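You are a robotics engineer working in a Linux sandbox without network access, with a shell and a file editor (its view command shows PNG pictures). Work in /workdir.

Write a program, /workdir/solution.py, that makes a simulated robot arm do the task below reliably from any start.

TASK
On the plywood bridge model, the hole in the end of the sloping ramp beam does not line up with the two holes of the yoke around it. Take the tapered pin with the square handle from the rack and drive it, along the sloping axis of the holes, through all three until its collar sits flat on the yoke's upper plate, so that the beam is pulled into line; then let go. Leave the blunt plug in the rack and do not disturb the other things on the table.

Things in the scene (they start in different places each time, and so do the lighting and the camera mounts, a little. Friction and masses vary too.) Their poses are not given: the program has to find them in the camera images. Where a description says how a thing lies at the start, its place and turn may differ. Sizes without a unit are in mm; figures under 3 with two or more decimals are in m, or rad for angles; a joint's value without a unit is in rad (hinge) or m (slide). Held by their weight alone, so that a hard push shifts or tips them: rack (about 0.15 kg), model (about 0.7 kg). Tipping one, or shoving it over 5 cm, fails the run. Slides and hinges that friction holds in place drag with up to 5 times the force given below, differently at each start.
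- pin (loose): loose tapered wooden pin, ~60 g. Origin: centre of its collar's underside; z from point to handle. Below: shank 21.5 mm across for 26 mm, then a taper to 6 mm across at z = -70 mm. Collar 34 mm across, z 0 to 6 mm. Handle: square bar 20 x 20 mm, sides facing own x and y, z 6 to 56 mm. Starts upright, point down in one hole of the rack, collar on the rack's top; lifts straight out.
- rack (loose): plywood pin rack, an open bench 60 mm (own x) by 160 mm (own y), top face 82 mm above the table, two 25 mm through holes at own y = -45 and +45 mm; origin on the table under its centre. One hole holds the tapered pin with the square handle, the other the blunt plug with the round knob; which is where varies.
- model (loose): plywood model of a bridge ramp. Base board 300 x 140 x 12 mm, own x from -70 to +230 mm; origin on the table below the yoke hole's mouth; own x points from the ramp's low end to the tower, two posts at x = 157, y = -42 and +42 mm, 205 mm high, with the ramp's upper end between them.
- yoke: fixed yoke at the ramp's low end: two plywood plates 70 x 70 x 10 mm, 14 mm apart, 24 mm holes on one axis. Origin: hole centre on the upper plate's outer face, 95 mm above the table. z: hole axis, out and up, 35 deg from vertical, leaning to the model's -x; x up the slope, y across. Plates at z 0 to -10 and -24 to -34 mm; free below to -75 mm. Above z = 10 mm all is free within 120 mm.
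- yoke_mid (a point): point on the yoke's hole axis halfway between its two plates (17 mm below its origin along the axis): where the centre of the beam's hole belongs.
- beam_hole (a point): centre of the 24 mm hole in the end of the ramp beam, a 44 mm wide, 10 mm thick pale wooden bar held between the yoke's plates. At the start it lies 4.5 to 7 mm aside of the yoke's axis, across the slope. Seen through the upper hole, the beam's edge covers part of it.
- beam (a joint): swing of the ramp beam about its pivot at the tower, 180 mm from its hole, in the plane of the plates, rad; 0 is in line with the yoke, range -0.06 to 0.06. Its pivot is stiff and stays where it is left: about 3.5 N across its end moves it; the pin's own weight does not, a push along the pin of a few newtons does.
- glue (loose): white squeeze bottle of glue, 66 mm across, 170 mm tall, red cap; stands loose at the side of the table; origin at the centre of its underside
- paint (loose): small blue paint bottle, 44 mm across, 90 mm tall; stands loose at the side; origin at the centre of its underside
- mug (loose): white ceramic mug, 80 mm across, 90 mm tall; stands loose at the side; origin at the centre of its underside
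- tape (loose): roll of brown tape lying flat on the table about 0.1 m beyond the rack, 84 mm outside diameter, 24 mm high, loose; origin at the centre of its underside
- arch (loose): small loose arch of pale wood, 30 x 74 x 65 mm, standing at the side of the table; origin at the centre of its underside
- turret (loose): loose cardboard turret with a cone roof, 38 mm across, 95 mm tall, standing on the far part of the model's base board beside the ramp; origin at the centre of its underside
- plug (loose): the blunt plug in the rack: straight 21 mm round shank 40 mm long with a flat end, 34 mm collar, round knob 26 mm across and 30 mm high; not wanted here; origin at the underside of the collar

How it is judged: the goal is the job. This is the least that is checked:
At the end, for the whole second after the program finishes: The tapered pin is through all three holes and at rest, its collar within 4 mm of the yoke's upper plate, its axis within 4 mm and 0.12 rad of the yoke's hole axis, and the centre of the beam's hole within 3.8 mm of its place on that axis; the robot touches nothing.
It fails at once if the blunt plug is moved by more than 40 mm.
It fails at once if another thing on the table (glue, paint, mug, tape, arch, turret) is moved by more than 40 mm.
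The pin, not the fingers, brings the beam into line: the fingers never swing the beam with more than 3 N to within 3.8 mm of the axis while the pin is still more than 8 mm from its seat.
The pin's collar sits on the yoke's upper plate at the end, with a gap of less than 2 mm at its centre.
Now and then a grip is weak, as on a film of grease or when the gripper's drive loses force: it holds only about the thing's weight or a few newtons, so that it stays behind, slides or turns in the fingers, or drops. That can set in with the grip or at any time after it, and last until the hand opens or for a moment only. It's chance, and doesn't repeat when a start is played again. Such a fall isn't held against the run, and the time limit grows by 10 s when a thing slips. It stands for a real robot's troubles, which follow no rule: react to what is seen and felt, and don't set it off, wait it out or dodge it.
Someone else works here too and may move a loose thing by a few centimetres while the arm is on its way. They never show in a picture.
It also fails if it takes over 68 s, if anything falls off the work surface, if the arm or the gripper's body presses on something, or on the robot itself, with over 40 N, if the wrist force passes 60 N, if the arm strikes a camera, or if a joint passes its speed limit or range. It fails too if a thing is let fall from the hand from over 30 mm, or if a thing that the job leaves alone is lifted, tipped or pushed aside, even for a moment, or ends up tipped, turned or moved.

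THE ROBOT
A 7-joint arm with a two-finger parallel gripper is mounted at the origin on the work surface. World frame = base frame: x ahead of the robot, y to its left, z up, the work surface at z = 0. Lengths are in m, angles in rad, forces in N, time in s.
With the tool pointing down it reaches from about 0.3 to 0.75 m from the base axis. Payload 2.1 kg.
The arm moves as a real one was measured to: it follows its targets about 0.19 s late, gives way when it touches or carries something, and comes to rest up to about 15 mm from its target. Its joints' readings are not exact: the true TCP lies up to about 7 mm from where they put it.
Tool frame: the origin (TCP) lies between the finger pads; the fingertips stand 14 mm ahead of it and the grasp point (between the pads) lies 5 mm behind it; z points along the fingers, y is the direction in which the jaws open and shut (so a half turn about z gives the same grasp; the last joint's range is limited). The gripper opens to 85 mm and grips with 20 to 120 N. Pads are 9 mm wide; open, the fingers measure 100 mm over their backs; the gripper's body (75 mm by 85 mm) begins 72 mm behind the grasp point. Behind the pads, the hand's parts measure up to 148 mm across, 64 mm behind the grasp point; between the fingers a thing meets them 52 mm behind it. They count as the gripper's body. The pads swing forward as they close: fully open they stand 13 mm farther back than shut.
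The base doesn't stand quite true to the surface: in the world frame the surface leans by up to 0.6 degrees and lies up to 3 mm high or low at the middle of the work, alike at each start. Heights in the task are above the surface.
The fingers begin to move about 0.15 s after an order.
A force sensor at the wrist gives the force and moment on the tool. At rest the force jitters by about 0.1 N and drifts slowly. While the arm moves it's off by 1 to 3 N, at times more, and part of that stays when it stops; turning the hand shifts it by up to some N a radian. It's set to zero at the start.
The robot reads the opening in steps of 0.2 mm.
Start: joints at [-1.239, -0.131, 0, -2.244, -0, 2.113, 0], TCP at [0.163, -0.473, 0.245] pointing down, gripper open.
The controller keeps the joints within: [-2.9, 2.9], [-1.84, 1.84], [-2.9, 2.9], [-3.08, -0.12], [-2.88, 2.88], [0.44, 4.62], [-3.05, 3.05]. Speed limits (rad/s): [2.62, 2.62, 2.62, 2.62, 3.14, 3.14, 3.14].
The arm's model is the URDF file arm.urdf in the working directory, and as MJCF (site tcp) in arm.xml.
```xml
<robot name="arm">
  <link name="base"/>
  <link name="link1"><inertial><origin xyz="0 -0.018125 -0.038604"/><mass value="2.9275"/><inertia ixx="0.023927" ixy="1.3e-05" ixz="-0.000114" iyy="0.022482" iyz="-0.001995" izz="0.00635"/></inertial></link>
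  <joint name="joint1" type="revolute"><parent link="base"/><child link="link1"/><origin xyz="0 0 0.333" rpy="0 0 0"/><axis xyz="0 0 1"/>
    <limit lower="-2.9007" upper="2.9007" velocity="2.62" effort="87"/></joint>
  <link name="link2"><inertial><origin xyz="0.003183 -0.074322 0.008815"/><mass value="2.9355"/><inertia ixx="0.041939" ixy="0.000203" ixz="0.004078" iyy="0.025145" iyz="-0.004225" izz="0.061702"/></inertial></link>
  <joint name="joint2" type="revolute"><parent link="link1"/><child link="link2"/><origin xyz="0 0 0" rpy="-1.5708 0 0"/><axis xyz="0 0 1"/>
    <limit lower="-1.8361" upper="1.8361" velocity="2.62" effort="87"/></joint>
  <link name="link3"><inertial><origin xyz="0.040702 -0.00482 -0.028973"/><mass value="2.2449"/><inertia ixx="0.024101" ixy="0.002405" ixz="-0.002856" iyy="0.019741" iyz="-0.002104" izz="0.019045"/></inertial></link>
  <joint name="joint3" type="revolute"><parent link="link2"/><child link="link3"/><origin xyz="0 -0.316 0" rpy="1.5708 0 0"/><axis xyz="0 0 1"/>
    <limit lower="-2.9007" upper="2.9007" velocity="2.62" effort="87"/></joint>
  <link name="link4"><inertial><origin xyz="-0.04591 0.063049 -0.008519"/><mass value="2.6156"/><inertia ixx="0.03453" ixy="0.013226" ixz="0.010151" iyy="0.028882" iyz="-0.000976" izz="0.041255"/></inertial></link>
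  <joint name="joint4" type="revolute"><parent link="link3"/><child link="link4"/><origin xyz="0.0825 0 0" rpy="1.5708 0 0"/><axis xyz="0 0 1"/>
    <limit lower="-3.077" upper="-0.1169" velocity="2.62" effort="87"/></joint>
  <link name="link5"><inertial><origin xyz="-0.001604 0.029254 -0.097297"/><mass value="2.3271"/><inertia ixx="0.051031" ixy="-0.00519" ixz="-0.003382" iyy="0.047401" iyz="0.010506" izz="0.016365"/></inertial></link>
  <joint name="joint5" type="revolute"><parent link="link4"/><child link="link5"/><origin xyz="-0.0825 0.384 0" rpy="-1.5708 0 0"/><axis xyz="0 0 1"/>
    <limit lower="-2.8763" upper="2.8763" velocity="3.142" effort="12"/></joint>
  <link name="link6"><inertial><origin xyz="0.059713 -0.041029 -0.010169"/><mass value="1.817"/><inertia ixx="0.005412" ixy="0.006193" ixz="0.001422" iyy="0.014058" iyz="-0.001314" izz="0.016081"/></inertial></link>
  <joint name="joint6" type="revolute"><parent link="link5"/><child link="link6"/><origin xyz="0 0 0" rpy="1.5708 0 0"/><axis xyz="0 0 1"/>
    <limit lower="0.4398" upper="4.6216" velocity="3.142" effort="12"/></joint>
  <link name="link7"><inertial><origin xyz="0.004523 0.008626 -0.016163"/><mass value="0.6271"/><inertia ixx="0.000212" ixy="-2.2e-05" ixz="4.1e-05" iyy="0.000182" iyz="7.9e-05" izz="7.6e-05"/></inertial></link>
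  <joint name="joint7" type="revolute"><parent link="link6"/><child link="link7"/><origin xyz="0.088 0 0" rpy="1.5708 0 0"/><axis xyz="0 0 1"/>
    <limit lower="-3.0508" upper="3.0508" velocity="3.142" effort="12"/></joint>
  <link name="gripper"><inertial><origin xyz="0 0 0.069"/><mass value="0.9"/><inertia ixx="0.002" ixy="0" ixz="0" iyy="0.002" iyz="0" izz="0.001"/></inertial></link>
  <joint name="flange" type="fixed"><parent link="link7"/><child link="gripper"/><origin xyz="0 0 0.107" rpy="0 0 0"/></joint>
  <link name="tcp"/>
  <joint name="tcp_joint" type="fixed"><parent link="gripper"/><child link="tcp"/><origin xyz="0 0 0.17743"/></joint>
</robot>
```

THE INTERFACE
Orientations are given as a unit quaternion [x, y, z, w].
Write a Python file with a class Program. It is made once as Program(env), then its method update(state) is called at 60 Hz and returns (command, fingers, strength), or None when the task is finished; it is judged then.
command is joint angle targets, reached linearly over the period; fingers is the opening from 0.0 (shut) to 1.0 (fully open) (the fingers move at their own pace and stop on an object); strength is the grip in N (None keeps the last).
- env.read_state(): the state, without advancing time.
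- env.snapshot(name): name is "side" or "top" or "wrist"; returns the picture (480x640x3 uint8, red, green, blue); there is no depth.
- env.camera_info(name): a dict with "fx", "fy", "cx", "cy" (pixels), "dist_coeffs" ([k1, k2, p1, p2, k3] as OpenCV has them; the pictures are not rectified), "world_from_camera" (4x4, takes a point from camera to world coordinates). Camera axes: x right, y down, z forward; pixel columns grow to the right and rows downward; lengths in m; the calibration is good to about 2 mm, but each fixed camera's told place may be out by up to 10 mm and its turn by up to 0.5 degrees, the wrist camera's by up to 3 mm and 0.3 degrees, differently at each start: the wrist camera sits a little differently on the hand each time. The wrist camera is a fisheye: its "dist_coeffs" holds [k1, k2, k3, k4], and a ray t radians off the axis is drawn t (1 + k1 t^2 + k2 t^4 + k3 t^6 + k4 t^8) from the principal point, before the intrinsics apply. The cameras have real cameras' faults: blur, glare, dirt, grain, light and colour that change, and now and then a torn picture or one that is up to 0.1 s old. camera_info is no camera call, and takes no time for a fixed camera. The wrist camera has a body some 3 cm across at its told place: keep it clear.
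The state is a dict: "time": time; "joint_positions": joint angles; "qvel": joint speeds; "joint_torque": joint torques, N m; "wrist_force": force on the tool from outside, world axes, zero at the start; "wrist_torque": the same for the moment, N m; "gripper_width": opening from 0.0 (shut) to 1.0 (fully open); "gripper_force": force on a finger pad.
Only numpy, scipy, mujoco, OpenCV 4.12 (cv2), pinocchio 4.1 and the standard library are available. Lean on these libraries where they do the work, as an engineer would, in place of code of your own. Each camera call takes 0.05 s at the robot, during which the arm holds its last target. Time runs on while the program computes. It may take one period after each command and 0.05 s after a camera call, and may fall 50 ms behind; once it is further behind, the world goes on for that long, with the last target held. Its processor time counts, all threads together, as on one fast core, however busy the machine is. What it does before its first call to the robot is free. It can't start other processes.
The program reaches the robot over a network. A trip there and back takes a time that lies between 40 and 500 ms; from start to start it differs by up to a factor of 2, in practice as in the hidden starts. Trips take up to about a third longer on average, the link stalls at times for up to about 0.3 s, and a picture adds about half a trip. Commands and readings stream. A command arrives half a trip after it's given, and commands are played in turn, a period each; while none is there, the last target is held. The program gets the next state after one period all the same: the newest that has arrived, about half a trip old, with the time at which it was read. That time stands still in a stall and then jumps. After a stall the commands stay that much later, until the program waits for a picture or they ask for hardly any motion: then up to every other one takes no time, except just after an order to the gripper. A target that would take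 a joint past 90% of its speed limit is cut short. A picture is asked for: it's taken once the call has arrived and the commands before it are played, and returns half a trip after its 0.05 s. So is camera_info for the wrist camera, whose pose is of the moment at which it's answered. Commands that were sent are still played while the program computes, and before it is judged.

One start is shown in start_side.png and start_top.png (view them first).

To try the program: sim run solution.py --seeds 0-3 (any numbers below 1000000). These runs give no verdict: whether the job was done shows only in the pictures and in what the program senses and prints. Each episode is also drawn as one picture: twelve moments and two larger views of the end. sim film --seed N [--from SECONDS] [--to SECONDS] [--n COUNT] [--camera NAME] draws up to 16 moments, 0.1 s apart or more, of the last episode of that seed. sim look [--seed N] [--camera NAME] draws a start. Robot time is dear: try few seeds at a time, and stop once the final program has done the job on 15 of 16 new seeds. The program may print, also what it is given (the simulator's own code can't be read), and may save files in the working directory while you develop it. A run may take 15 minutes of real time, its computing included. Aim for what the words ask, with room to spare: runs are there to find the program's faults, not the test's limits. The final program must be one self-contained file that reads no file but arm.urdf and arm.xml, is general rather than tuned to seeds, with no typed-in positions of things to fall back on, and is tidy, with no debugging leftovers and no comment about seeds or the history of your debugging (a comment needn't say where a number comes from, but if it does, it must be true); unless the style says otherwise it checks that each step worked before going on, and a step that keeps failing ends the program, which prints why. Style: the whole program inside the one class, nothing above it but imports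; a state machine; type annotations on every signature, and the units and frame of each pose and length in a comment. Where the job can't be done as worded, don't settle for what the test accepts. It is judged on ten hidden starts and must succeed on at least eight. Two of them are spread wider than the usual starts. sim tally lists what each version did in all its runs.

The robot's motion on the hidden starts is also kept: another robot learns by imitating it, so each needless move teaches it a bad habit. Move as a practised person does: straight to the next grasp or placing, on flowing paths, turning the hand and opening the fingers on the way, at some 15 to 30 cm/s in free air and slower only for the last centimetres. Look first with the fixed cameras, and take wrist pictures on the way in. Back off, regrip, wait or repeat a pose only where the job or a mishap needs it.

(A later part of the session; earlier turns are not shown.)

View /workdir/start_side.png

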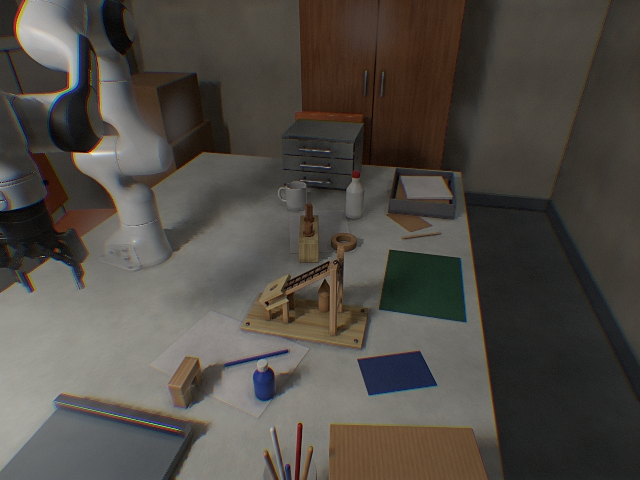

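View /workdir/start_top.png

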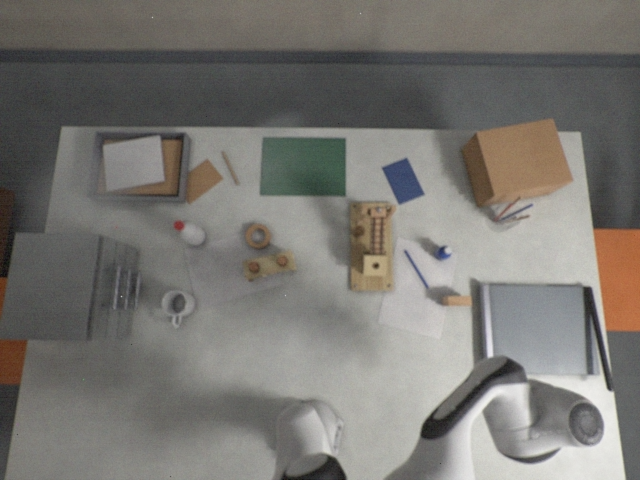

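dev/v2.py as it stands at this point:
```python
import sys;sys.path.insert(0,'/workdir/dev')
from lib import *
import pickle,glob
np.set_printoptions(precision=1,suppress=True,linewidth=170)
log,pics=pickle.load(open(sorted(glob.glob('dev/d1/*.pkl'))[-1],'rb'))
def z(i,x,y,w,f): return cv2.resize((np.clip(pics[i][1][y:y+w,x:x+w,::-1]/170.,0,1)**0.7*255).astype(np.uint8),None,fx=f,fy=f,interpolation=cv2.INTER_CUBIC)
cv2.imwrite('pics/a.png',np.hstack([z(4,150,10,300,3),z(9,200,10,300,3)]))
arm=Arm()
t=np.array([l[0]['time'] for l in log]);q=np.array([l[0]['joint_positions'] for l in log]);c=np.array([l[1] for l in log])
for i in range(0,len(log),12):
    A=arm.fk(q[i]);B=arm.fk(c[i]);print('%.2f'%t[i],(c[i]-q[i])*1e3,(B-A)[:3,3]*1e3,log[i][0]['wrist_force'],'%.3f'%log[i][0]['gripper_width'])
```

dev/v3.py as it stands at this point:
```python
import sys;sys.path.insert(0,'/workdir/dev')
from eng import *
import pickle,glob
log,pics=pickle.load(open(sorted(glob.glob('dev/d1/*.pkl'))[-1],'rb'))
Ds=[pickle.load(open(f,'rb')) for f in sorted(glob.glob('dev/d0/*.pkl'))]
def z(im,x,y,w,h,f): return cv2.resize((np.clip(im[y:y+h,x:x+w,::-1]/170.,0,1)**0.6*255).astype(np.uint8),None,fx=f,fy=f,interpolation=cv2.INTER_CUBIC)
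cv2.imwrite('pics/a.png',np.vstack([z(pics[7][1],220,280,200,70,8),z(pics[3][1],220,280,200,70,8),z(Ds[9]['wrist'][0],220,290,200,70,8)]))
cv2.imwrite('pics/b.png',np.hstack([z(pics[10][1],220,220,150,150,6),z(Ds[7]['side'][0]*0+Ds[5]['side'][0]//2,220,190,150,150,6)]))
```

```bash
cd /workdir; cat > solution.py <<'E'
import itertools
from collections import deque
from collections.abc import Callable, Generator, Sequence
from typing import Any, NamedTuple

import cv2
import numpy as np
import pinocchio
from scipy.ndimage import convolve1d
from scipy.spatial import ConvexHull


class Program:
    """Takes the tapered pin from the rack and drives it through the yoke and the beam.

    The handle is gripped at a slant. The hand then stays near upright at the sloping yoke,
    clear of the elbow's limit, and the wrist camera sees the pin from the side.

    Units are m, rad, N and s unless a comment says mm or px. A pose is a 4x4 matrix; "a_from_b"
    takes points from frame b to frame a. "World" is the base frame as the joint readings give it.
    """

    Steps = Generator[None, None, Any]  # yields once per control period
    Blockers = Sequence[tuple[Sequence["Program.Solid"], np.ndarray]]  # (shape, world_from_shape)

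    class Solid(NamedTuple):
        """A convex part of a thing, in the thing's frame (m)."""
        edges: np.ndarray  # per sample: point, tangent, normals of the two faces that meet there
        planes: np.ndarray  # per face: outward normal and offset
        rounding: float  # radius of its edges

    class Outline(NamedTuple):
        """The edge samples of a shape that the wrist camera sees."""
        points: np.ndarray  # m, shape's frame
        pixels: np.ndarray  # px
        normals: np.ndarray  # outward unit vectors in the picture
        rim: np.ndarray  # True on the silhouette, False on a crease

    class View(NamedTuple):
        """A wrist picture, prepared for fitting."""
        tool: np.ndarray  # world_from_tool when it was taken
        slopes: np.ndarray  # relative gradients per px: brightness and redness along x, then along y
        brightness: np.ndarray
        redness: np.ndarray  # 0 on the table, larger on wood, largest on the pin

    class Failure(Exception):
        """A step has failed too often."""

    PERIOD = 1 / 60  # s
    MAX_VISITS = 6  # entries into one state before the program gives up

    # Arm: joint ranges (rad), cruising speeds (rad/s) and a working posture (rad).
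    LOWER = np.array([-2.9, -1.84, -2.9, -3.08, -2.88, 0.44, -3.05])
    UPPER = np.array([2.9, 1.84, 2.9, -0.12, 2.88, 4.62, 3.05])
    CRUISE = np.array([1.1, 1.1, 1.1, 1.1, 1.4, 1.4, 1.6])
    POSTURE = np.array([0.0, 0.0, 0.0, -2.2, 0.0, 2.0, 2.1])
    # The arm follows its targets like springs and dampers in the joints (N m/rad, N m s/rad) and at
    # the flange (N/m and N m/rad, N s/m and N m s/rad), against dry friction that grows with load.
    JOINT_SPRING = np.array([40.0, 30.0, 50.0, 25.0, 35.0, 25.0, 10.0])
    JOINT_DAMPER = np.array([4.0, 6.0, 5.0, 5.0, 3.0, 2.0, 1.0])
    FLANGE_SPRING = np.array([400.0, 400.0, 400.0, 15.0, 15.0, 15.0])
    FLANGE_DAMPER = np.array([37.0, 37.0, 37.0, 2.0, 2.0, 2.0])
    FRICTION = np.array([0.75, 0.45, 0.65, 0.5, 0.82, 0.66, 0.39])  # N m
    FRICTION_PER_LOAD = 0.013  # N m per N m of gravity torque
    SAG = 1.9  # N, weight at the flange that the arm does not hold up by itself

    # Hand.
    STROKE = 0.085  # m between the pads when fully open
    OPENING = 0.050  # m between the pads around the handle
    GRIP = 80.0  # N
    GRASP_BACK = 0.005  # m from the TCP back to the grasp point
    # Spheres that cover the hand and its camera: centre (tool frame) and radius, m.
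    HAND = np.array([[0, 0.028, -0.005, 0.012], [0, -0.028, -0.005, 0.012], [0, 0.04, -0.05, 0.024],
                     [0, -0.04, -0.05, 0.024], [0, 0, -0.11, 0.05], [0, 0, -0.17, 0.05],
                     [0, 0, -0.24, 0.06], [-0.083, 0, -0.165, 0.027]])

    # Things.
    HANDLE = 0.020  # m across
    GRASP_HEIGHT = 0.030  # m, grasp point along the pin's z
    SHANK = 0.070  # m from the pin's point to its collar
    PIN_WEIGHT = 0.6  # N
    RACK_HOLES = ((0.0, -0.045, 0.082), (0.0, 0.045, 0.082))  # m, rack frame
    BEAM_LENGTH = 0.180  # m from the beam's hole to its pivot

    # Motion.
    FAST, SLOW, FEED = 0.27, 0.09, 0.05  # m/s: free air, last centimetres, driving the pin
    SIGHT_GAP, AIM_GAP = 0.050, 0.010  # m from the plate to the pin's point at the two looks
    MAX_PUSH = 38.0  # N along the pin

    def __init__(self, env: Any) -> None:
        self.env = env
        self.arm = pinocchio.buildModelFromUrdf("arm.urdf")
        self.arm_data = self.arm.createData()
        self.tcp = self.arm.getFrameId("tcp")
        self.flange = self.arm.getFrameId("gripper")
        self.down = self._pose(turn=(np.pi, 0, 0))  # a tool that points along -z
        self.model_from_yoke = self._pose((0, 0, 0.095), (0, -np.radians(35), 0))
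        self._build_shapes()

        self.state: dict[str, Any] = {}
        self.view: Program.View | None = None
        self.delay = 0.25  # s from giving a command to reading its effect
        self.joints = np.zeros(7)  # rad, where the arm is meant to be
        self.command = np.zeros(7)  # rad
        self.opening = self.STROKE  # m
        self.load = 0.0  # N carried
        self.lens = np.eye(3), np.zeros(4)  # wrist camera matrix (px) and fisheye coefficients
        self.told_mount = np.eye(4)  # tool_from_camera as told
        self.mount = np.eye(4)  # tool_from_camera as corrected by the sight of the pads
        self.model = np.eye(4)  # world_from_model
        self.rack = np.eye(4)  # world_from_rack
        self.pin = np.eye(4)  # world_from_pin while it is not held
        self.pin_from_tool = np.eye(4)  # the grasp, planned or seen
        self.roll = 0.0  # rad, turn of the held pin about the yoke's axis
        self.beam_offset = 0.0  # m, beam's hole along the yoke's y
        self.machine = self._run()

    def update(self, state: dict[str, Any]) -> tuple[np.ndarray, float, float] | None:
        self.state = state
        try:
            next(self.machine)
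        except StopIteration:
            return None
        except self.Failure as failure:
            print(f"Giving up: {failure}")
            return None
        return self.command, self.opening / self.STROKE, self.GRIP

    # ---------------------------------------------------------------- state machine

    def _run(self) -> Steps:
        """Runs the states. Each returns the next one's name and, after a mishap, what went wrong."""
        states: dict[str, Callable[[], Program.Steps]] = {
            "survey": self._survey, "find_in_rack": self._find_in_rack, "line_up": self._line_up,
            "grasp": self._grasp, "carry": self._carry, "aim": self._aim, "drive": self._drive,
            "release": self._release, "inspect": self._inspect}
        visits = dict.fromkeys(states, 0)
        self.joints = self.state["joint_positions"].copy()
        self.command = self.joints.copy()
        name, last_mishap = "survey", ""
        while name != "done":
            visits[name] += 1
            if visits[name] > self.MAX_VISITS:
                raise self.Failure(f"step '{name}' keeps failing: {last_mishap}")
            name, mishap = yield from states[name]()
            if mishap:
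                last_mishap = mishap
                print(f"{self.state['time']:.1f} s: {mishap}")
        print("The pin is seated.")

    def _survey(self) -> Steps:
        """Finds the model and the rack in the top camera."""
        info = self.env.camera_info("wrist")
        self.lens = self._camera_matrix(info), np.asarray(info["dist_coeffs"], float)
        self.told_mount = self._inverse(self._tool()) @ info["world_from_camera"]
        self.mount = self.told_mount.copy()
        asked = self.env.read_state()["time"]
        image = self.env.snapshot("top")
        self.delay = float(np.clip(self.env.read_state()["time"] - asked - 0.02, 0.1, 0.6))
        board, board_score = self._find_slab(image, 0.012, (0.30, 0.14), None)
        self.model = board @ self._pose((-0.08, 0, 0))
        self.rack, rack_score = self._find_slab(image, 0.082, (0.06, 0.16), board)
        if min(board_score, rack_score) < 0.08:
            yield
            return "survey", "the top camera does not show the model and the rack"
        return "find_in_rack", ""

    def _find_in_rack(self) -> Steps:
        """Looks down at the rack to tell the pin from the plug and see how its handle is turned."""
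        self.opening = self.OPENING
        bearing = np.arctan2(self.rack[1, 3], self.rack[0, 3])
        above = self._pose(self.rack[:3, 3] + (0, 0, 0.22), (0, 0, bearing - 2.0)) @ self._hold(0.4)
        yield from self._glide([(above, self.FAST)])
        yield from self._look()
        self._see_pads()
        if not self._see_rack():
            raise self.Failure("no rack")
        if not self._see_pin_in_rack():
            raise self.Failure("no pin")
        return "line_up", ""

    def _line_up(self) -> Steps:
        """Brings the open fingers just over the handle and looks again."""
        grasp = self._plan_grasp()
        yield from self._glide([(self._pose((0, 0, 0.06)) @ grasp, self.FAST)])
        yield from self._look()
        self._see_pads()
        before = self.pin
        if not (self._see_rack() and self._see_pin_in_rack()):
            return "find_in_rack", "lost sight of the pin"
        self.pin = self._nearest_quarter(self.pin, before)
        if np.linalg.norm(self.pin[:3, 3] - before[:3, 3]) > 0.012:
            return "line_up", "the pin has been moved"
        return "grasp", ""

    def _grasp(self) -> Steps:
        """Comes down around the handle and closes on it."""
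        grasp = self.pin @ self.pin_from_tool
        yield from self._glide([(self._pose((0, 0, 0.025)) @ grasp, 0.15), (grasp, self.SLOW)], 0.35)
        yield from self._set_fingers(0.0)
        self.pin_from_tool = self._inverse(self.pin) @ self._tool()
        if not self._holding():
            raise self.Failure("missed")
        self.load = self.PIN_WEIGHT
        return "carry", ""

    def _carry(self) -> Steps:
        """Draws the pin out and swings it onto the yoke's axis."""
        self.roll, _ = self._plan_roll(self.pin_from_tool, self.joints)
        start = self._tool(self.joints)
        legs = [(self._pose((0, 0, h)) @ start, v) for h, v in ((0.03, 0.12), (0.07, 0.2), (0.12, 0.25))]
        goal = self._on_axis(self.SIGHT_GAP)
        legs += self._route(legs[-1][0], goal)
        if not (yield from self._glide(legs, watch=self._holding)):
            raise self.Failure("dropped")
        return "aim", ""

    def _aim(self) -> Steps:
        """Looks at pin and yoke together and brings the point to the mouth of the hole."""
        yield from self._look()
        if not self._see_pin_in_hand():
            raise self.Failure("no pin in hand")
        if not self._see_model():
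            raise self.Failure("no model")
        self._see_beam()
        point = self._point_in_yoke()
        if point[2] < 2 * self.AIM_GAP and np.hypot(point[0], point[1] - self.beam_offset / 2) < 0.004:
            return "drive", ""
        yield from self._glide([(self._on_axis(self.AIM_GAP), 0.15)], 0.4)
        return "aim", ""

    def _drive(self) -> Steps:
        """Pushes the pin along the axis until its collar meets the plate."""
        axis = (self.model @ self.model_from_yoke)[:3, 2]
        first = self._point_in_yoke()[2]
        gaps = np.linspace(0.002, -self.SHANK - 0.012, 12)  # m, the point above the plate
        knots = [self.joints]
        for gap in gaps:
            knots.append(self._solve(self._on_axis(gap), knots[-1]))
        depths, knots = -np.r_[max(first, 0.004), gaps], np.array(knots)

        def along(depth: float) -> np.ndarray:
            return np.array([np.interp(depth, depths, column) for column in knots.T])

        rest = self.state["wrist_force"].copy()
        sent = deque([depths[0]] * round(self.delay / self.PERIOD))
        recent: deque[float] = deque(maxlen=15)
        wanted, speed, lag, push, outcome = depths[0], 0.0, 0.0, 0.0, ""
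        while not outcome:
            depth = -self._point_in_yoke()[2]
            recent.append(depth)
            push += 0.3 * (float((self.state["wrist_force"] - rest) @ axis) - push)
            stalled = len(recent) == recent.maxlen and depth - recent[0] < 0.0007
            goal_speed = self.FEED if push < self.MAX_PUSH - 12 else 0.015
            speed += np.clip(goal_speed - speed, -0.004, 0.004)
            wanted += speed * self.PERIOD
            sent.append(wanted)
            lag += 0.2 * (max(sent.popleft() - depth, 0.0) - lag)
            here = min(wanted - lag, self.SHANK + 0.004)
            tangent = (along(here + 0.001) - along(here - 0.001)) / 0.002
            self._servo(along(here), tangent * speed, force=-axis * 700.0 * (wanted - here))
            yield
            if not self._holding():
                outcome = "lost"
            elif depth < 0.024 and push > 7.0:
                outcome = "blocked"
            elif stalled and depth > self.SHANK - 0.005 and push > 8.0:
                outcome = "seated"
            elif push > self.MAX_PUSH or wanted > self.SHANK + 0.08:
                outcome = "stuck"
        yield from self._relax()
        if outcome != "seated":
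            raise self.Failure(outcome)
        return "release", ""

    def _release(self) -> Steps:
        """Lets go and backs away along the axis."""
        yield from self._set_fingers(self.OPENING)
        self.load = 0.0
        axis = (self.model @ self.model_from_yoke)[:3, 2]
        yield from self._glide([(self._pose(0.065 * axis) @ self._tool(self.joints), 0.18)], 0.4)
        return "inspect", ""

    def _inspect(self) -> Steps:
        """Checks that the collar lies on the plate."""
        yield from self._look()
        return "done", ""

    # ---------------------------------------------------------------- planning

    def _hold(self, slant: float) -> np.ndarray:
        """pin_from_tool for a grasp whose hand leans by slant (rad) to its camera's side."""
        return (self._pose((0, 0, self.GRASP_HEIGHT)) @ self.down @ self._pose(turn=(0, slant, 0))
                @ self._pose((0, 0, self.GRASP_BACK)))

    def _on_axis(self, gap: float) -> np.ndarray:
        """world_from_tool that puts the held pin's point gap (m) above the upper plate.

        The point enters halfway between the yoke's hole and the beam's, where there is most room."""
        aside = np.interp(gap, (-0.050, -0.022), (0.0, self.beam_offset / 2))
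        pin = self._pose((0, aside, gap + self.SHANK), (0, 0, self.roll))
        return self.model @ self.model_from_yoke @ pin @ self.pin_from_tool

    def _point_in_yoke(self) -> np.ndarray:
        """The held pin's point (m, yoke frame)."""
        pin = self._tool() @ self._inverse(self.pin_from_tool)
        return (self._inverse(self.model @ self.model_from_yoke) @ pin @ (0, 0, -self.SHANK, 1))[:3]

    def _plan_grasp(self) -> np.ndarray:
        """Chooses the side and slant of the grasp and returns it as world_from_tool."""
        options = []
        for slant, price in ((0.52, 0.0), (0.35, 0.6), (0.17, 1.5)):
            _, later = self._plan_roll(self._hold(slant), self.POSTURE)
            for quarter in range(4):
                pin = self.pin @ self._pose(turn=(0, 0, quarter * np.pi / 2))
                cost, joints = self._price(pin @ self._hold(slant), 0.03)
                options.append((cost + later + price + 0.4 * abs(joints[6] - self.POSTURE[6]), pin, slant))
            if min(option[0] for option in options) < 1.0:
                break
        cost, pin, slant = min(options, key=lambda option: option[0])
        if cost > 50:
            raise self.Failure("no grasp of the pin is within reach and clear of the model")
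        self.pin, self.pin_from_tool = pin, self._hold(slant)
        return self.pin @ self.pin_from_tool

    def _plan_roll(self, pin_from_tool: np.ndarray, start: np.ndarray) -> tuple[float, float]:
        """The best turn (rad) of the pin about the yoke's axis, coming from joints start, and its cost."""
        options = []
        for roll in np.radians(np.arange(-210, -40, 15)):
            seat = self.model @ self.model_from_yoke @ self._pose(turn=(0, 0, roll))
            low, joints = self._price(seat @ pin_from_tool, 0.0)
            high, _ = self._price(seat @ self._pose((0, 0, self.SHANK + self.SIGHT_GAP)) @ pin_from_tool, 0.0)
            options.append((low + high + 0.2 * abs(joints[6] - start[6]) + 0.2 * abs(joints[4]), roll))
        cost, roll = min(options)
        return roll, cost

    def _price(self, tool: np.ndarray, room: float) -> tuple[float, np.ndarray]:
        """Cost of world_from_tool for nearing joint limits or things (room in m), and its joints."""
        seed = self.POSTURE.copy()
        seed[0] = np.arctan2(tool[1, 3], tool[0, 3])
        joints = self._solve(tool, seed)
        margin = min((joints - self.LOWER).min(), (self.UPPER - joints).min())
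        clearance = self._clearance(tool, self.HAND[2:])
        if margin < 0.06 or clearance < 0.003 or np.abs(self._tool(joints) - tool).max() > 1e-3:
            return 100.0, joints
        return 5 * max(0.3 - margin, 0) + 60 * max(room - clearance, 0), joints

    def _clearance(self, frame: np.ndarray, spheres: np.ndarray) -> float:
        """Least distance (m) from spheres, given in frame, to the table, the model and the rack."""
        centres = self._apply(frame, spheres[:, :3])
        distance = centres[:, 2]
        for shape, pose in ((self.model_shape + self.ramp_shape, self.model), (self.rack_shape, self.rack)):
            local = self._apply(self._inverse(pose), centres)
            for solid in shape:
                distance = np.minimum(distance, (local @ solid.planes[:, :3].T + solid.planes[:, 3]).max(1))
        return float((distance - spheres[:, 3]).min())

    def _route(self, start: np.ndarray, goal: np.ndarray) -> list[tuple[np.ndarray, float]]:
        """Legs from start to goal (world_from_tool), arched as far as hand and pin need."""
        point = self._apply(self._inverse(self.pin_from_tool), np.array([[0, 0, -self.SHANK]]))
        spheres = np.vstack([self.HAND, np.c_[point, 0.005]])
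        first = self._solve(start, self.joints)
        last = self._solve(goal, self._price(goal, 0.0)[1])
        room = min(0.04, self._clearance(start, spheres), self._clearance(goal, spheres)) - 0.005
        for rise in (0.0, 0.03, 0.06, 0.1):
            middle = (first + last) / 2
            via = self._pose((0, 0, rise)) @ self._tool(middle)
            middle = self._solve(via, middle)
            path = np.vstack([np.linspace(first, middle, 6), np.linspace(middle, last, 6)])
            if all(self._clearance(self._tool(joints), spheres) > room for joints in path):
                break
        return [(via, self.FAST), (goal, self.FAST)]

    def _nearest_quarter(self, pin: np.ndarray, like: np.ndarray) -> np.ndarray:
        """Of the four equal poses of the square pin (world_from_pin), the one nearest to like."""
        turns = [pin @ self._pose(turn=(0, 0, quarter * np.pi / 2)) for quarter in range(4)]
        return max(turns, key=lambda turn: turn[:3, 0] @ like[:3, 0])

    # ---------------------------------------------------------------- motion

    def _glide(self, legs: Sequence[tuple[np.ndarray, float]], blend: float = 0.55,
               watch: Callable[[], bool] = lambda: True) -> Steps:
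        """Moves through (world_from_tool, speed in m/s) legs, rounding corners over blend (s).

        Brakes and returns False as soon as watch does."""
        knots, times = [self.joints], [0.0]
        for tool, speed in legs:
            near = np.linalg.norm(pinocchio.log3(self._tool(knots[-1])[:3, :3].T @ tool[:3, :3])) < 0.8
            joints = self._solve(tool, knots[-1]) if near else self._price(tool, 0.0)[1]
            places = [self._tool(q)[:3, 3] for q in np.linspace(knots[-1], joints, 6)]
            length = np.linalg.norm(np.diff(places, axis=0), axis=1).sum()
            times.append(times[-1] + max(length / speed, (abs(joints - knots[-1]) / self.CRUISE).max(), 0.02))
            knots.append(joints)
        window = np.hanning(round(blend / self.PERIOD))
        clock = np.arange(-blend / 2, times[-1] + blend / 2 + self.PERIOD, self.PERIOD)
        path = np.array([np.interp(clock, times, column) for column in np.array(knots).T]).T
        path = convolve1d(path, window / window.sum(), axis=0, mode="nearest")
        speeds = np.gradient(path, self.PERIOD, axis=0)
        for joints, speed, acceleration in zip(path, speeds, np.gradient(speeds, self.PERIOD, axis=0)):
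            if not watch():
                for share in np.linspace(1, 0, 12):
                    self._servo(self.joints + share * speed * self.PERIOD, share * speed)
                    yield
                return False
            self._servo(joints, speed, acceleration)
            yield
        return True

    def _servo(self, joints: np.ndarray, speed: np.ndarray, acceleration: np.ndarray = np.zeros(7),
               force: np.ndarray = np.zeros(3)) -> None:
        """Sets the target that makes the springy arm follow a motion (rad, rad/s, rad/s^2)
        while it presses with force (N, world axes) at the grasp point."""
        rest = np.zeros(7)
        gravity = pinocchio.rnea(self.arm, self.arm_data, joints, rest, rest).copy()
        inertia = pinocchio.rnea(self.arm, self.arm_data, joints, rest, acceleration) - gravity
        flange, tcp = self._jacobian(joints, self.flange), self._jacobian(joints, self.tcp)
        spring = np.diag(self.JOINT_SPRING) + flange.T * self.FLANGE_SPRING @ flange
        damper = np.diag(self.JOINT_DAMPER) + flange.T * self.FLANGE_DAMPER @ flange
        friction = (self.FRICTION + self.FRICTION_PER_LOAD * abs(gravity)) * np.tanh(speed / 0.004)
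        torque = (inertia + damper @ speed + friction + flange[2] * self.SAG
                  + tcp[:3].T @ (force + (0, 0, self.load)))
        self.joints = joints
        self.command = np.clip(joints + np.linalg.solve(spring, torque), self.LOWER + 0.01, self.UPPER - 0.01)

    def _wait(self, duration: float) -> Steps:
        """Holds still for duration (s)."""
        self._servo(self.joints, np.zeros(7))
        for _ in range(round(duration / self.PERIOD)):
            yield

    def _relax(self) -> Steps:
        """Takes the pressure off, leaving the hand where it is."""
        pressing = self.command
        self._servo(self.state["joint_positions"].copy(), np.zeros(7))
        for self.command in np.linspace(pressing, self.command, 13)[1:]:
            yield

    def _set_fingers(self, opening: float) -> Steps:
        """Orders an opening (m) and waits until the fingers have come to rest."""
        self.opening = opening
        first = self._width()
        widths: deque[float] = deque(maxlen=6)
        start, seen = self.state["time"], 0.0
        self._servo(self.joints, np.zeros(7))
        while self.state["time"] < start + self.delay + 1.2:
            yield
            if self.state["time"] > seen:
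                seen = self.state["time"]
                widths.append(self._width())
            if abs(widths[-1] - first) > 0.004 and np.ptp(widths) < 0.0005:
                return

    def _width(self) -> float:
        """Distance between the pads (m)."""
        return self.state["gripper_width"] * self.STROKE

    def _holding(self) -> bool:
        return abs(self._width() - self.HANDLE) < 0.004

    # ---------------------------------------------------------------- kinematics

    def _tool(self, joints: np.ndarray | None = None) -> np.ndarray:
        """world_from_tool at the given joints (rad), or at those last read."""
        joints = self.state["joint_positions"] if joints is None else joints
        pinocchio.forwardKinematics(self.arm, self.arm_data, joints)
        return pinocchio.updateFramePlacement(self.arm, self.arm_data, self.tcp).homogeneous

    def _jacobian(self, joints: np.ndarray, frame: int) -> np.ndarray:
        """Jacobian of a frame in world axes: three rows of m/rad, three of rad/rad."""
        return pinocchio.computeFrameJacobian(self.arm, self.arm_data, joints, frame,
                                              pinocchio.LOCAL_WORLD_ALIGNED)

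    def _solve(self, tool: np.ndarray, seed: np.ndarray) -> np.ndarray:
        """Joints (rad) near seed for world_from_tool, with the elbow upright (third joint at zero)."""
        joints = seed.copy()
        for _ in range(30):
            now = self._tool(joints)
            error = np.r_[tool[:3, 3] - now[:3, 3], pinocchio.log3(tool[:3, :3] @ now[:3, :3].T), -joints[2]]
            if np.abs(error).max() < 2e-5:
                break
            jacobian = np.vstack([self._jacobian(joints, self.tcp), np.eye(7)[2]])
            step = np.linalg.solve(jacobian.T @ jacobian + 1e-4 * np.eye(7), jacobian.T @ error)
            joints += step / max(1.0, 2 * np.abs(step).max())
        return joints

    @staticmethod
    def _pose(shift: Sequence[float] = (0, 0, 0), turn: Sequence[float] = (0, 0, 0)) -> np.ndarray:
        """The pose with a shift (m) and a rotation vector (rad)."""
        pose = np.eye(4)
        pose[:3, :3], pose[:3, 3] = pinocchio.exp3(np.array(turn, float)), shift
        return pose

    @staticmethod
    def _inverse(pose: np.ndarray) -> np.ndarray:
        return np.linalg.inv(pose)

    @staticmethod
    def _apply(pose: np.ndarray, points: np.ndarray) -> np.ndarray:
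        """Points (m) taken through a pose."""
        return points @ pose[:3, :3].T + pose[:3, 3]

    # ---------------------------------------------------------------- shapes

    def _build_shapes(self) -> None:
        """The things as convex parts, in mm, each in its own frame."""
        yoke = self.model_from_yoke
        collar = [(34, 0), (34, 6)]
        self.pin_shape = [self._box((-10, -10, 4), (10, 10, 56)), self._turned(collar),
                          self._turned([(21.5, 0), (21.5, -26), (6, -70)])]
        self.plug_shape = [self._turned([(26, 6), (26, 36)]), self._turned(collar)]
        self.rack_shape = [self._box((-30, -80, 70), (30, 80, 82)), self._box((-30, -80, 0), (30, -68, 72)),
                           self._box((-30, 68, 0), (30, 80, 72))]
        self.rack_shape += [self._turned(collar, self._pose(hole)) for hole in self.RACK_HOLES]
        self.model_shape = [self._box((-70, -70, 0), (230, 70, 12)),
                            self._box((-35, -35, -10), (35, 35, 0), yoke),
                            self._box((-35, -35, -34), (35, 35, -24), yoke),
                            self._turned([(24, 0.4), (24, 0.45)], yoke),  # the mouth of the hole
                            self._box((150, 35, 10), (164, 49, 205)), self._box((150, -49, 10), (164, -35, 205))]
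        self.ramp_shape = [self._box((35, -28, -24), (192, 28, -4), yoke)]  # covers the beam at any swing

    def _box(self, low: Sequence[float], high: Sequence[float], pose: np.ndarray = np.eye(4),
             rounding: float = 1.0) -> Solid:
        """A box between two corners, with rounded edges (all mm), placed by pose."""
        corners = np.array(list(itertools.product(*zip(np.add(low, rounding), np.subtract(high, rounding)))))
        return self._solid(self._apply(pose, corners / 1000), rounding / 1000)

    def _turned(self, profile: Sequence[tuple[float, float]], pose: np.ndarray = np.eye(4)) -> Solid:
        """A solid of revolution from (diameter, z) pairs in mm, placed by pose."""
        angles = np.linspace(0, 2 * np.pi, 24, endpoint=False)
        rings = [np.c_[size / 2 * np.cos(angles), size / 2 * np.sin(angles), np.full(24, z)] for size, z in profile]
        return self._solid(self._apply(pose, np.vstack(rings) / 1000), 0.0)

    def _solid(self, corners: np.ndarray, rounding: float) -> Solid:
        """The convex hull of corners (m), grown by rounding (m)."""
        hull = ConvexHull(corners)
        samples = []
        for face, triangle in enumerate(hull.simplices):
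            for opposite, other in enumerate(hull.neighbors[face]):
                normals = hull.equations[[face, other], :3]
                if other > face and normals[0] @ normals[1] < 0.9999:
                    a, b = corners[np.delete(triangle, opposite)]
                    length = np.linalg.norm(b - a)
                    count = int(np.ceil(length / np.clip(length / 20, 0.0025, 0.006)))
                    samples += [[a + (b - a) * (i + 0.5) / count, (b - a) / length, *normals] for i in range(count)]
        planes = np.unique(hull.equations.round(7), axis=0)
        planes[:, 3] -= rounding + 0.0003  # a little more, so that parts hide the seams between them
        return self.Solid(np.array(samples), planes, rounding)

    def _pad_shape(self) -> list[Solid]:
        """The tips of the two pads at the present opening (mm, tool frame)."""
        half = 500 * self._width()
        tip = 14 + np.sqrt(57 ** 2 - (half - 6) ** 2) - np.sqrt(57 ** 2 - 6 ** 2)  # they swing on 57 mm links
        return [self._box((-4.5, y, tip - 28), (4.5, y + 6.5, tip), rounding=0.0) for y in (half, -half - 6.5)]

    # ---------------------------------------------------------------- top camera

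    @staticmethod
    def _camera_matrix(info: dict[str, Any]) -> np.ndarray:
        return np.array([[info["fx"], 0, info["cx"]], [0, info["fy"], info["cy"]], [0, 0, 1]])

    def _find_slab(self, image: np.ndarray, height: float, size: tuple[float, float],
                   board: np.ndarray | None) -> tuple[np.ndarray, float]:
        """Finds a wooden rectangle (size and height in m) within reach in the top picture, off the
        model's board (world_from_board) if given. Returns world_from_centre on the table and a score."""
        cell = 0.005  # m
        x, y = np.meshgrid(np.arange(0.15, 0.92, cell), np.arange(-0.55, 0.55, cell), indexing="ij")
        grid = np.dstack([x, y, np.full_like(x, height)])
        info = self.env.camera_info("top")
        rays = self._apply(self._inverse(info["world_from_camera"]), grid[::2, ::2].reshape(-1, 3))
        pixels, _ = cv2.projectPoints(rays, np.zeros(3), np.zeros(3), self._camera_matrix(info),
                                      np.asarray(info["dist_coeffs"], float))
        pixels = cv2.pyrUp(pixels.reshape(*x[::2, ::2].shape, 2), dstsize=x.shape[::-1])
        colour = self._sample(cv2.GaussianBlur(image, (0, 0), 1).astype(np.float32), pixels) + 8
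        wood = np.log(colour[..., 0] / colour[..., 2])
        wood = np.clip(wood - np.median(wood), 0, 0.35)
        if board is not None:
            wood[(abs(self._apply(self._inverse(board), grid)[..., :2]) < (0.15, 0.07)).all(-1)] = 0
        reach = int((np.hypot(*size) / 2 + 0.025) / cell)
        u, v = np.mgrid[-reach:reach + 1, -reach:reach + 1] * cell
        best = (np.eye(4), -1.0)
        for yaw in np.radians(np.arange(-88, 90, 4)):
            outside = np.maximum(abs(u * np.cos(yaw) + v * np.sin(yaw)) - size[0] / 2,
                                 abs(v * np.cos(yaw) - u * np.sin(yaw)) - size[1] / 2)
            inner = np.clip(0.5 - outside / cell, 0, 1)
            border = np.clip(0.5 - (outside - 0.02) / cell, 0, 1) - inner
            score = cv2.filter2D(wood, -1, np.float32(inner / inner.sum() - border / border.sum()))
            score[np.hypot(x, y) > 0.78] = -1
            peak = np.unravel_index(score.argmax(), score.shape)
            if score[peak] > best[1]:
                best = (self._pose((x[peak], y[peak], 0), (0, 0, yaw)), float(score[peak]))
        return best

    # ---------------------------------------------------------------- wrist camera: things

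    def _look(self) -> Steps:
        """Takes a wrist picture once the hand is still."""
        yield from self._wait(0.1)
        image = cv2.medianBlur(self.env.snapshot("wrist"), 3).astype(np.float32)
        self.state = self.env.read_state()
        table = image[:300:6, ::6].reshape(-1, 3) + 2
        red, green, blue = np.median(table / table[:, 1:2], axis=0)
        mixed = cv2.transform(image, np.array([[1 / red / 3, 1 / green / 3, 1 / blue / 3], [1 / red, 0, -1 / blue]]))
        mixed = cv2.GaussianBlur(mixed, (0, 0), 0.9)
        level = cv2.GaussianBlur(mixed[..., 0], (0, 0), 3) + 6
        slopes = np.dstack([cv2.Sobel(mixed, -1, 1, 0), cv2.Sobel(mixed, -1, 0, 1)]) / (8 * level[..., None])
        self.view = self.View(self._tool(), slopes, mixed[..., 0], mixed[..., 1] / (mixed[..., 0] + 6))

    def _see_pads(self) -> None:
        """Corrects the camera's place on the hand from where the pads appear."""
        self.mount = self.told_mount
        seen, match = self._fit(self._pad_shape(), self.view.tool, (0.002, 0.002, 0.001, 1e-5, 1e-5, 1e-5),
                                reaches=(6, 4, 2, 2), hand_hides=False)
        if match > 0.4:
            self.mount = self._inverse(seen) @ self.view.tool @ self.told_mount

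    def _see_rack(self) -> bool:
        self.rack, match = self._locate(self.rack_shape, self.rack, ())
        return match > 0.4

    def _see_model(self) -> bool:
        held = self.view.tool @ self._inverse(self.pin_from_tool)
        self.model, match = self._locate(self.model_shape, self.model,
                                         [(self.ramp_shape, self.model), (self.pin_shape, held)])
        return match > 0.35

    def _see_pin_in_rack(self) -> bool:
        """Finds which hole holds the pin and how it is turned."""
        top = [(self.rack_shape[:1], self.rack)]
        holes = [self.rack @ self._pose(hole) for hole in self.RACK_HOLES]
        options = []
        for hole, other in (holes, holes[::-1]):
            turns = [hole @ self._pose(turn=(0, 0, yaw)) for yaw in np.radians(np.arange(0, 90, 7.5))]
            scores = [self._support(self.pin_shape[:1], turn) for turn in turns]
            options.append((max(scores) + self._support(self.plug_shape[:1], other), turns[np.argmax(scores)]))
        _, guess = max(options, key=lambda option: option[0])
        self.pin, match = self._fit(self.pin_shape[:2], guess, (0.001, 0.001, 0.0007, 0.01, 0.01, 0.15),
                                    reaches=(4, 3, 2, 2), blockers=top)
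        return match > 0.5

    def _see_pin_in_hand(self) -> bool:
        """Measures the grasp."""
        guess = self.view.tool @ self._inverse(self.pin_from_tool)
        pin, match = self._fit(self.pin_shape, guess, (0.002, 0.002, 0.002, 0.015, 0.03, 0.05))
        self.pin_from_tool = self._inverse(pin) @ self.view.tool
        return match > 0.5

    def _see_beam(self) -> None:
        """Measures how far the beam's hole is aside from the two black rails on the beam."""
        camera_from_yoke = self._camera_from(self.model @ self.model_from_yoke)
        offsets = np.linspace(-0.011, 0.011, 45)  # m
        x = np.linspace(0.045, 0.12, 16)  # m, yoke frame
        darkness = np.zeros(len(offsets))
        for rail, (side, weight) in itertools.product((-0.012, 0.012), ((0, -2), (-0.004, 1), (0.004, 1))):
            y = rail + side + offsets[:, None] * (1 - x / self.BEAM_LENGTH)
            points = np.dstack([np.broadcast_to(x, y.shape), y, np.full_like(y, -0.006)])
            pixels = self._project(self._apply(camera_from_yoke, points))
            darkness += weight * np.log(self._sample(self.view.brightness, pixels) + 6).mean(1)
        self.beam_offset = float(np.clip(offsets[darkness.argmax()], -0.007, 0.007))

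    # ---------------------------------------------------------------- wrist camera: edge fitting

    def _locate(self, shape: Sequence[Solid], last: np.ndarray, blockers: Blockers) -> tuple[np.ndarray, float]:
        """Finds a thing that stands on the table within some 6 cm of its last pose (world_from_shape).
        Returns the pose and the share of its silhouette that lies on edges."""
        outline = self._outline(shape, last, blockers)
        points, normals = outline.points[outline.rim][::3], outline.normals[outline.rim][::3]
        wood = cv2.GaussianBlur(np.clip(self.view.redness, 0, 0.3), (0, 0), 3)
        slopes = np.dstack([cv2.Sobel(wood, -1, 1, 0), cv2.Sobel(wood, -1, 0, 1)])
        span = np.linspace(-0.06, 0.06, 25)
        shifts = np.stack(np.meshgrid(span, span, [0]), -1).reshape(-1, 1, 3)
        best, guess = -np.inf, last
        for yaw in np.linspace(-0.36, 0.36, 13):
            turned = last @ self._pose(turn=(0, 0, yaw))
            pixels = self._project(self._apply(self._camera_from(turned), points + shifts))
            score = -(self._sample(slopes, pixels) * normals).sum((1, 2))
            if score.max() > best:
                best, guess = score.max(), turned @ self._pose(shifts[score.argmax(), 0])
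        spread = (0.02, 0.02, 0.006, 0.012, 0.012, 0.1)
        fits = [self._fit(shape, guess, spread, (10, 8, 5, 3, 2, 2), blockers),
                self._fit(shape, last, spread, (6, 4, 3, 2, 2), blockers)]
        return max(fits, key=lambda fit: fit[1])

    def _fit(self, shape: Sequence[Solid], guess: np.ndarray, spread: Sequence[float],
             reaches: Sequence[int] = (6, 4, 3, 2, 2), blockers: Blockers = (),
             hand_hides: bool = True) -> tuple[np.ndarray, float]:
        """Pulls a shape from guess (world_from_shape) onto the edges within each of reaches (px) in turn.

        spread is the guess's uncertainty along (m) and about (rad) the shape's axes. Returns the pose
        and the share of the silhouette that lies on edges."""
        def placed(change: np.ndarray) -> np.ndarray:
            return guess @ self._pose(*np.split(change * spread, 2))

        change, match = np.zeros(6), 0.0
        for reach in reaches:
            points, pixels, normals, rim = self._outline(shape, placed(change), blockers, hand_hides)
            if rim.sum() < 12:
                return guess, 0.0
            distance, weight = self._nearest_edges(pixels, normals, reach)
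            moved = [self._project(self._apply(self._camera_from(placed(change + 0.01 * unit)), points))
                     for unit in np.eye(6)]
            jacobian = ((np.array(moved) - pixels) * normals).sum(2).T / 0.01
            step = np.zeros(6)
            for _ in range(5):
                trust = weight * np.where(rim, 0.45, 0.22) / (1 + (3 * (jacobian @ step - distance) / reach) ** 2)
                step = np.linalg.solve(jacobian.T * trust @ jacobian + np.eye(6), jacobian.T * trust @ distance - change)
            change = change + step
            match = float(np.mean(((abs(jacobian @ step - distance) < 1) & (weight > 0.25))[rim]))
        return placed(change), match

    def _support(self, shape: Sequence[Solid], pose: np.ndarray) -> float:
        """How well the picture's edges bear out a shape at pose (world_from_shape), 0 to 1."""
        _, pixels, normals, _ = self._outline(shape, pose, ())
        if len(pixels) < 12:
            return 0.0
        distance, weight = self._nearest_edges(pixels, normals, 2)
        return float(np.mean(weight * np.exp(-(distance / 2) ** 2)))

    def _nearest_edges(self, pixels: np.ndarray, normals: np.ndarray, reach: int) -> tuple[np.ndarray, np.ndarray]:
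        """Distance (px) along each normal to the likeliest edge within reach, and its weight, 0 to 1."""
        offsets = np.arange(-reach - 0.5, reach + 0.6, 0.5)
        slopes = self._sample(self.view.slopes, pixels[:, None] + offsets[:, None] * normals[:, None])
        across = slopes[..., :2] * normals[:, None, :1] + slopes[..., 2:] * normals[:, None, 1:]
        strength = np.hypot(across[..., 0], 1.5 * across[..., 1])
        before, middle, after = strength[:, :-2], strength[:, 1:-1], strength[:, 2:]
        peaks = middle * (middle >= before) * (middle > after) * np.exp(-0.5 * (offsets[1:-1] / reach) ** 2)
        best = np.arange(len(pixels)), peaks.argmax(1)
        bend = np.minimum(before[best] - 2 * middle[best] + after[best], -1e-6)
        distance = offsets[1:-1][best[1]] + 0.25 * (before[best] - after[best]) / bend
        return np.clip(distance, -reach, reach), np.clip(peaks[best] / 0.08, 0, 1)

    def _outline(self, shape: Sequence[Solid], pose: np.ndarray, blockers: Blockers,
                 hand_hides: bool = True) -> Outline:
        """The silhouette and creases of a shape at pose (world_from_shape) that nothing hides."""
        camera_from_shape = self._camera_from(pose)
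        eye = self._inverse(camera_from_shape)[:3, 3]
        rows = []
        for index, solid in enumerate(shape):
            point, _, left, right = solid.edges.transpose(1, 0, 2)
            sees_left, sees_right = (((eye - point) * normal).sum(1) > 0 for normal in (left, right))
            rim = sees_left != sees_right
            drawn = rim | (sees_left & ((left * right).sum(1) < 0.5))
            point, tangent, left, right = solid.edges[drawn].transpose(1, 0, 2)
            outward = np.cross(tangent, eye - point)
            outward *= (np.sign((outward * (left + right)).sum(1)) / np.linalg.norm(outward, axis=1))[:, None]
            point = point + solid.rounding * np.where(rim[drawn, None], outward, (left + right) / np.sqrt(2))
            rows.append(np.c_[point, tangent, outward, rim[drawn], np.full(len(point), index)])
        rows = np.vstack(rows)
        for index, solid in enumerate(shape):
            rows = rows[(rows[:, 10] == index) | ~self._hides(solid, rows[:, :3], eye)]
        for other, other_pose in blockers:
            relative = self._inverse(other_pose) @ pose
            for solid in other:
                rows = rows[~self._hides(solid, self._apply(relative, rows[:, :3]), self._apply(relative, eye))]
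        if not len(rows):
            return self.Outline(np.zeros((0, 3)), np.zeros((0, 2)), np.zeros((0, 2)), np.zeros(0, bool))
        points = rows[:, :3]
        pixels, ahead, outside = self._project(self._apply(
            camera_from_shape, np.array([points, points + 1e-3 * rows[:, 3:6], points + 1e-3 * rows[:, 6:9]])))
        normals = (ahead - pixels)[:, ::-1] * (1, -1)
        normals *= (np.sign((normals * (outside - pixels)).sum(1)) / (np.linalg.norm(normals, axis=1) + 1e-9))[:, None]
        shown = ((pixels > 4) & (pixels < (636, 476))).all(1)
        if hand_hides:
            shown &= pixels[:, 1] < 286  # px, the fingertips' row
        return self.Outline(points[shown], pixels[shown], normals[shown], rows[shown, 9] > 0)

    @staticmethod
    def _hides(solid: Solid, points: np.ndarray, eye: np.ndarray) -> np.ndarray:
        """Whether the solid lies between each point and the eye (m, the solid's frame)."""
        start = points @ solid.planes[:, :3].T + solid.planes[:, 3]
        end = solid.planes[:, :3] @ eye + solid.planes[:, 3]
        crossing = start / (start - end + 1e-12)
        enters = np.where(start > 0, np.where(end > 0, 2, crossing), 0).max(1)
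        return enters < np.where((start <= 0) & (end > 0), crossing, 1).min(1)

    def _camera_from(self, pose: np.ndarray) -> np.ndarray:
        """camera_from_thing in the present view, given world_from_thing."""
        return self._inverse(self.view.tool @ self.mount) @ pose

    def _project(self, points: np.ndarray) -> np.ndarray:
        """Wrist picture positions (px) of points (m, camera frame)."""
        flat = points[..., :2] / np.maximum(points[..., 2:], 1e-3)
        return cv2.fisheye.distortPoints(flat.reshape(-1, 1, 2), *self.lens).reshape(flat.shape)

    @staticmethod
    def _sample(image: np.ndarray, pixels: np.ndarray) -> np.ndarray:
        """The image's values at a 2-D array of positions (px)."""
        return cv2.remap(image, pixels.astype(np.float32), None, cv2.INTER_LINEAR, borderMode=cv2.BORDER_REPLICATE)
E
cat > dev/logged.py <<'E'
import sys,os,time,pickle;sys.path.insert(0,'/workdir')
import numpy as np, importlib.util
_s=importlib.util.spec_from_file_location('sol','/workdir/solution.py');sol=importlib.util.module_from_spec(_s);sys.modules['sol']=sol;_s.loader.exec_module(sol)
np.set_printoptions(precision=1,suppress=True,linewidth=200)
import cv2
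def show(T): return f"{T[:3,3]*1e3}{np.degrees(cv2.Rodrigues(T[:3,:3])[0].ravel())}"
class Env:
    def __init__(s,env,p): s.e=env;s.p=p
    def read_state(s): return s.e.read_state()
    def camera_info(s,n):
        i=s.e.camera_info(n);s.p.infos[n]=i;return i
    def snapshot(s,n):
        im=s.e.snapshot(n);p=s.p
        p.pics.append(dict(cam=n,im=im,state=s.e.read_state(),k=len(p.log),phase=p.phase,vars=p.vars()));return im
class Program(sol.Program):
    def __init__(s,env):
        s.pics=[];s.log=[];s.infos={};s.phase='';s.ev=[];s.fits=[]
        super().__init__(Env(env,s))
        import inspect
        for n in [n for n in dir(sol.Program) if n.startswith('_see_')]: s.wrap(n)
        for n in [n for n in dir(sol.Program) if inspect.isgeneratorfunction(getattr(sol.Program,n)) and n not in('_run','_wait','_glide','_look','_set_fingers','_relax')]: s.wrapg(n)
    def vars(s): return {k:(v.copy() if hasattr(v,'copy') else v) for k,v in s.__dict__.items() if isinstance(v,(np.ndarray,float,int,str,bool)) or k=='lens'}
    def _fit(s,shape,*a,**k):
        r=super()._fit(shape,*a,**k);s.fits.append(round(r[1],2));return r
    def wrap(s,n):
        f=getattr(s,n)
        def g(*a,**k):
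            s.fits=[];r=f(*a,**k)
            d=show(s.mount@np.linalg.inv(s.told_mount)) if 'pads' in n else show(s.pin_from_tool) if 'hand' in n else show(s.pin) if 'pin' in n else show(s.rack) if 'rack' in n else show(s.model) if 'model' in n else f'{s.beam_offset*1e3:.1f} point {s._point_in_yoke()*1e3}'
            s.ev.append(f"    {n} {r} {s.fits[-4:]} {d}");s.pics[-1]['after']=s.vars();return r
        setattr(s,n,g)
    def wrapg(s,n):
        f=getattr(s,n)
        def g(*a,**k):
            s.phase=n;s.ev.append(f"{s.state['time']:.2f} {n}");r=yield from f(*a,**k)
            s.ev.append(f"    -> {r} err {(s._tool()-s._tool(s.joints))[:3,3]*1e3} w {s._width()*1e3:.1f}");return r
        setattr(s,n,g)
    def update(s,st):
        try: r=super().update(st)
        except Exception:
            import traceback;s.ev.append(traceback.format_exc());print(s.ev[-1]);r=None
        if r is not None: s.log.append(dict(st=st,cmd=r[0].copy(),f=r[1],ref=s.joints.copy(),phase=s.phase))
        if r is None or len(s.log)%900==0:
            if not hasattr(s,'nm'): s.nm=f'{time.time()%100000:09.2f}'
            pickle.dump(dict(log=s.log,pics=s.pics,infos=s.infos,ev=s.ev,delay=s.delay),open(f'/workdir/dev/runs/{s.nm}.pkl','wb'))
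            if r is None: print('log',s.nm,'delay %.2f'%s.delay)
        return r
E
cat > dev/ev.py <<'E'
import sys,glob,pickle
fs=sorted(glob.glob('/workdir/dev/runs/*.pkl'))
a=sys.argv[1]
for f in (fs[int(a):] if a[0]=='-' else [x for x in fs if any(k in x for k in sys.argv[1:])]):
    print('==',f);print('\n'.join(pickle.load(open(f,'rb'))['ev']))
E
mkdir -p dev/runs; cat > dev/t3.py <<'E'
import sys;sys.path.insert(0,'/workdir/dev')
from logged import *
import glob
log,pics=pickle.load(open(sorted(glob.glob('dev/d1/*.pkl'))[-1],'rb'))
class E:
    def read_state(s): return s.p[3]
    def camera_info(s,n): return pics[0][4] if n=='top' else pics[1][4]
    def snapshot(s,n): return s.p[1]
e=E();p=Program(e);e.p=pics[0];p.state=pics[0][3];t=time.process_time();list(p._survey());print(time.process_time()-t,show(p.model),show(p.rack))
for i in range(1,10):
    e.p=pics[i];t=time.process_time();list(p._look());p._see_pads()
    if 1<i<6:
        p._see_rack();p._see_pin_in_rack()
    if i==2: t1=time.process_time();p._plan_grasp();print('plan',time.process_time()-t1)
    if i>5: p._see_model();p._see_beam()
    p.ev.append(str(time.process_time()-t))
print('\n'.join(p.ev))
p.ev=[]
for f in sorted(glob.glob('dev/d0/*.pkl')):
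    D=pickle.load(open(f,'rb'));e.p=(0,D['wrist'][0],0,D['state']);list(p._look());p._see_pads()
print('\n'.join(p.ev))
E
OMP_NUM_THREADS=1 python dev/t3.py
```

```text
0.21514272999999995 [ 435.2 -170.6    0. ][0. 0. 4.] [560.  70.   0.][  0.   0. -24.]
plan 0.007787520000000048
0.18 _survey
    -> ('find_in_rack', '') err [  74.8 -472.6 -503.9] w 85.1
    _see_pads None [0.53] [ 0.6 -0.  -0.1][0. 0. 0.]
0.022262439999999994
    _see_pads None [0.38] [ 0. -0.  0.][0. 0. 0.]
    _see_rack True [0.8, 0.74] [567.1  72.1   4.2][ -0.7  -0.1 -23.5]
    _see_pin_in_rack True [0.89] [548.9  32.7  86.4][ -0.8  -0.6 -24.3]
0.08644105000000002
    _see_pads None [0.51] [ 0.3 -0.6 -0.1][0. 0. 0.]
    _see_rack True [0.77, 0.77] [566.6  72.    3.3][ -0.8   0.  -23.5]
    _see_pin_in_rack True [0.75] [548.9  31.6  85.9][-0.5  0.4 61.3]
0.08621490999999992
    _see_pads None [0.47] [-0.6 -0.5  0.5][0. 0. 0.]
    _see_rack True [0.69, 0.71] [566.7  72.2   2.2][ -0.9  -0.4 -23.4]
    _see_pin_in_rack True [0.8] [548.2  32.2  84.5][-0.7  0.2 57.9]
0.08695286999999996
    _see_pads None [0.54] [ 0.4 -0.5  0.1][0. 0. 0.]
    _see_rack True [0.87, 0.87] [567.1  72.4   2.9][ -0.4  -0.3 -23.5]
    _see_pin_in_rack True [0.7] [548.8  31.9  85.1][-0.5 -0.2  5.4]
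0.07981347000000005
    _see_pads None [0.39] [ 0. -0.  0.][0. 0. 0.]
    _see_model True [0.77, 0.7] [ 438.3 -165.2    6.4][-0.8 -0.2  3.7]
    _see_beam None [] -5.0 point [-10.5  -3.   53.1]
0.10472672999999999
    _see_pads None [0.36] [ 0. -0.  0.][0. 0. 0.]
    _see_model True [0.74, 0.74] [ 438.1 -163.8    6.9][-1.1 -0.4  3.7]
    _see_beam None [] -5.0 point [-15.6  -6.1  10.1]
0.10183560000000003
    _see_pads None [0.37] [ 0. -0.  0.][0. 0. 0.]
    _see_model True [0.74, 0.74] [ 438.  -163.9    7. ][-1.1 -0.5  3.7]
    _see_beam None [] -5.0 point [-9.4 -8.8  9.4]
0.09921772000000018
    _see_pads None [0.39] [ 0. -0.  0.][0. 0. 0.]
    _see_model True [0.73, 0.73] [ 437.8 -162.3    6.5][-1.  -0.4  3.7]
    _see_beam None [] -4.0 point [-15.4  -4.8 -52.4]
0.09575820000000013
    _see_pads None [0.39] [ 0. -0.  0.][0. 0. 0.]
    _see_pads None [0.49] [-1.2  0.8  0.4][0. 0. 0.]
    _see_pads None [0.47] [-1.7  0.4  0.2][0. 0. 0.]
    _see_pads None [0.53] [ 0.6 -0.  -0.1][0. 0. 0.]
    _see_pads None [0.61] [0.8 0.1 0.2][0. 0. 0.]
    _see_pads None [0.47] [2.6 0.8 0.4][0. 0. 0.]
    _see_pads None [0.5] [ 0.1 -0.8  0.1][0. 0. 0.]
    _see_pads None [0.37] [ 0. -0.  0.][0. 0. 0.]
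    _see_pads None [0.51] [0.3 1.3 0.2][0. 0. 0.]
    _see_pads None [0.43] [-0.3 -1.2  0.3][0. 0. 0.]
    _see_pads None [0.57] [-1.3 -1.9  0.3][0. 0. 0.]
    _see_pads None [0.5] [-1.8  0.9  0.1][0. 0. 0.]
    _see_pads None [0.51] [ 1.3 -0.1  0.4][0. 0. 0.]
    _see_pads None [0.5] [0.3 1.5 0.3][0. 0. 0.]
    _see_pads None [0.47] [-0.7  0.6  0.1][0. 0. 0.]
    _see_pads None [0.5] [ 0.2 -2.6  0.4][0. 0. 0.]
    _see_pads None [0.5] [-1.1 -0.4  0.2][0. 0. 0.]
    _see_pads None [0.47] [ 2.1 -0.7  0.2][0. 0. 0.]
    _see_pads None [0.53] [-1.1  0.6  0.3][0. 0. 0.]
    _see_pads None [0.58] [-0.4 -1.7  0.1][0. 0. 0.]
```

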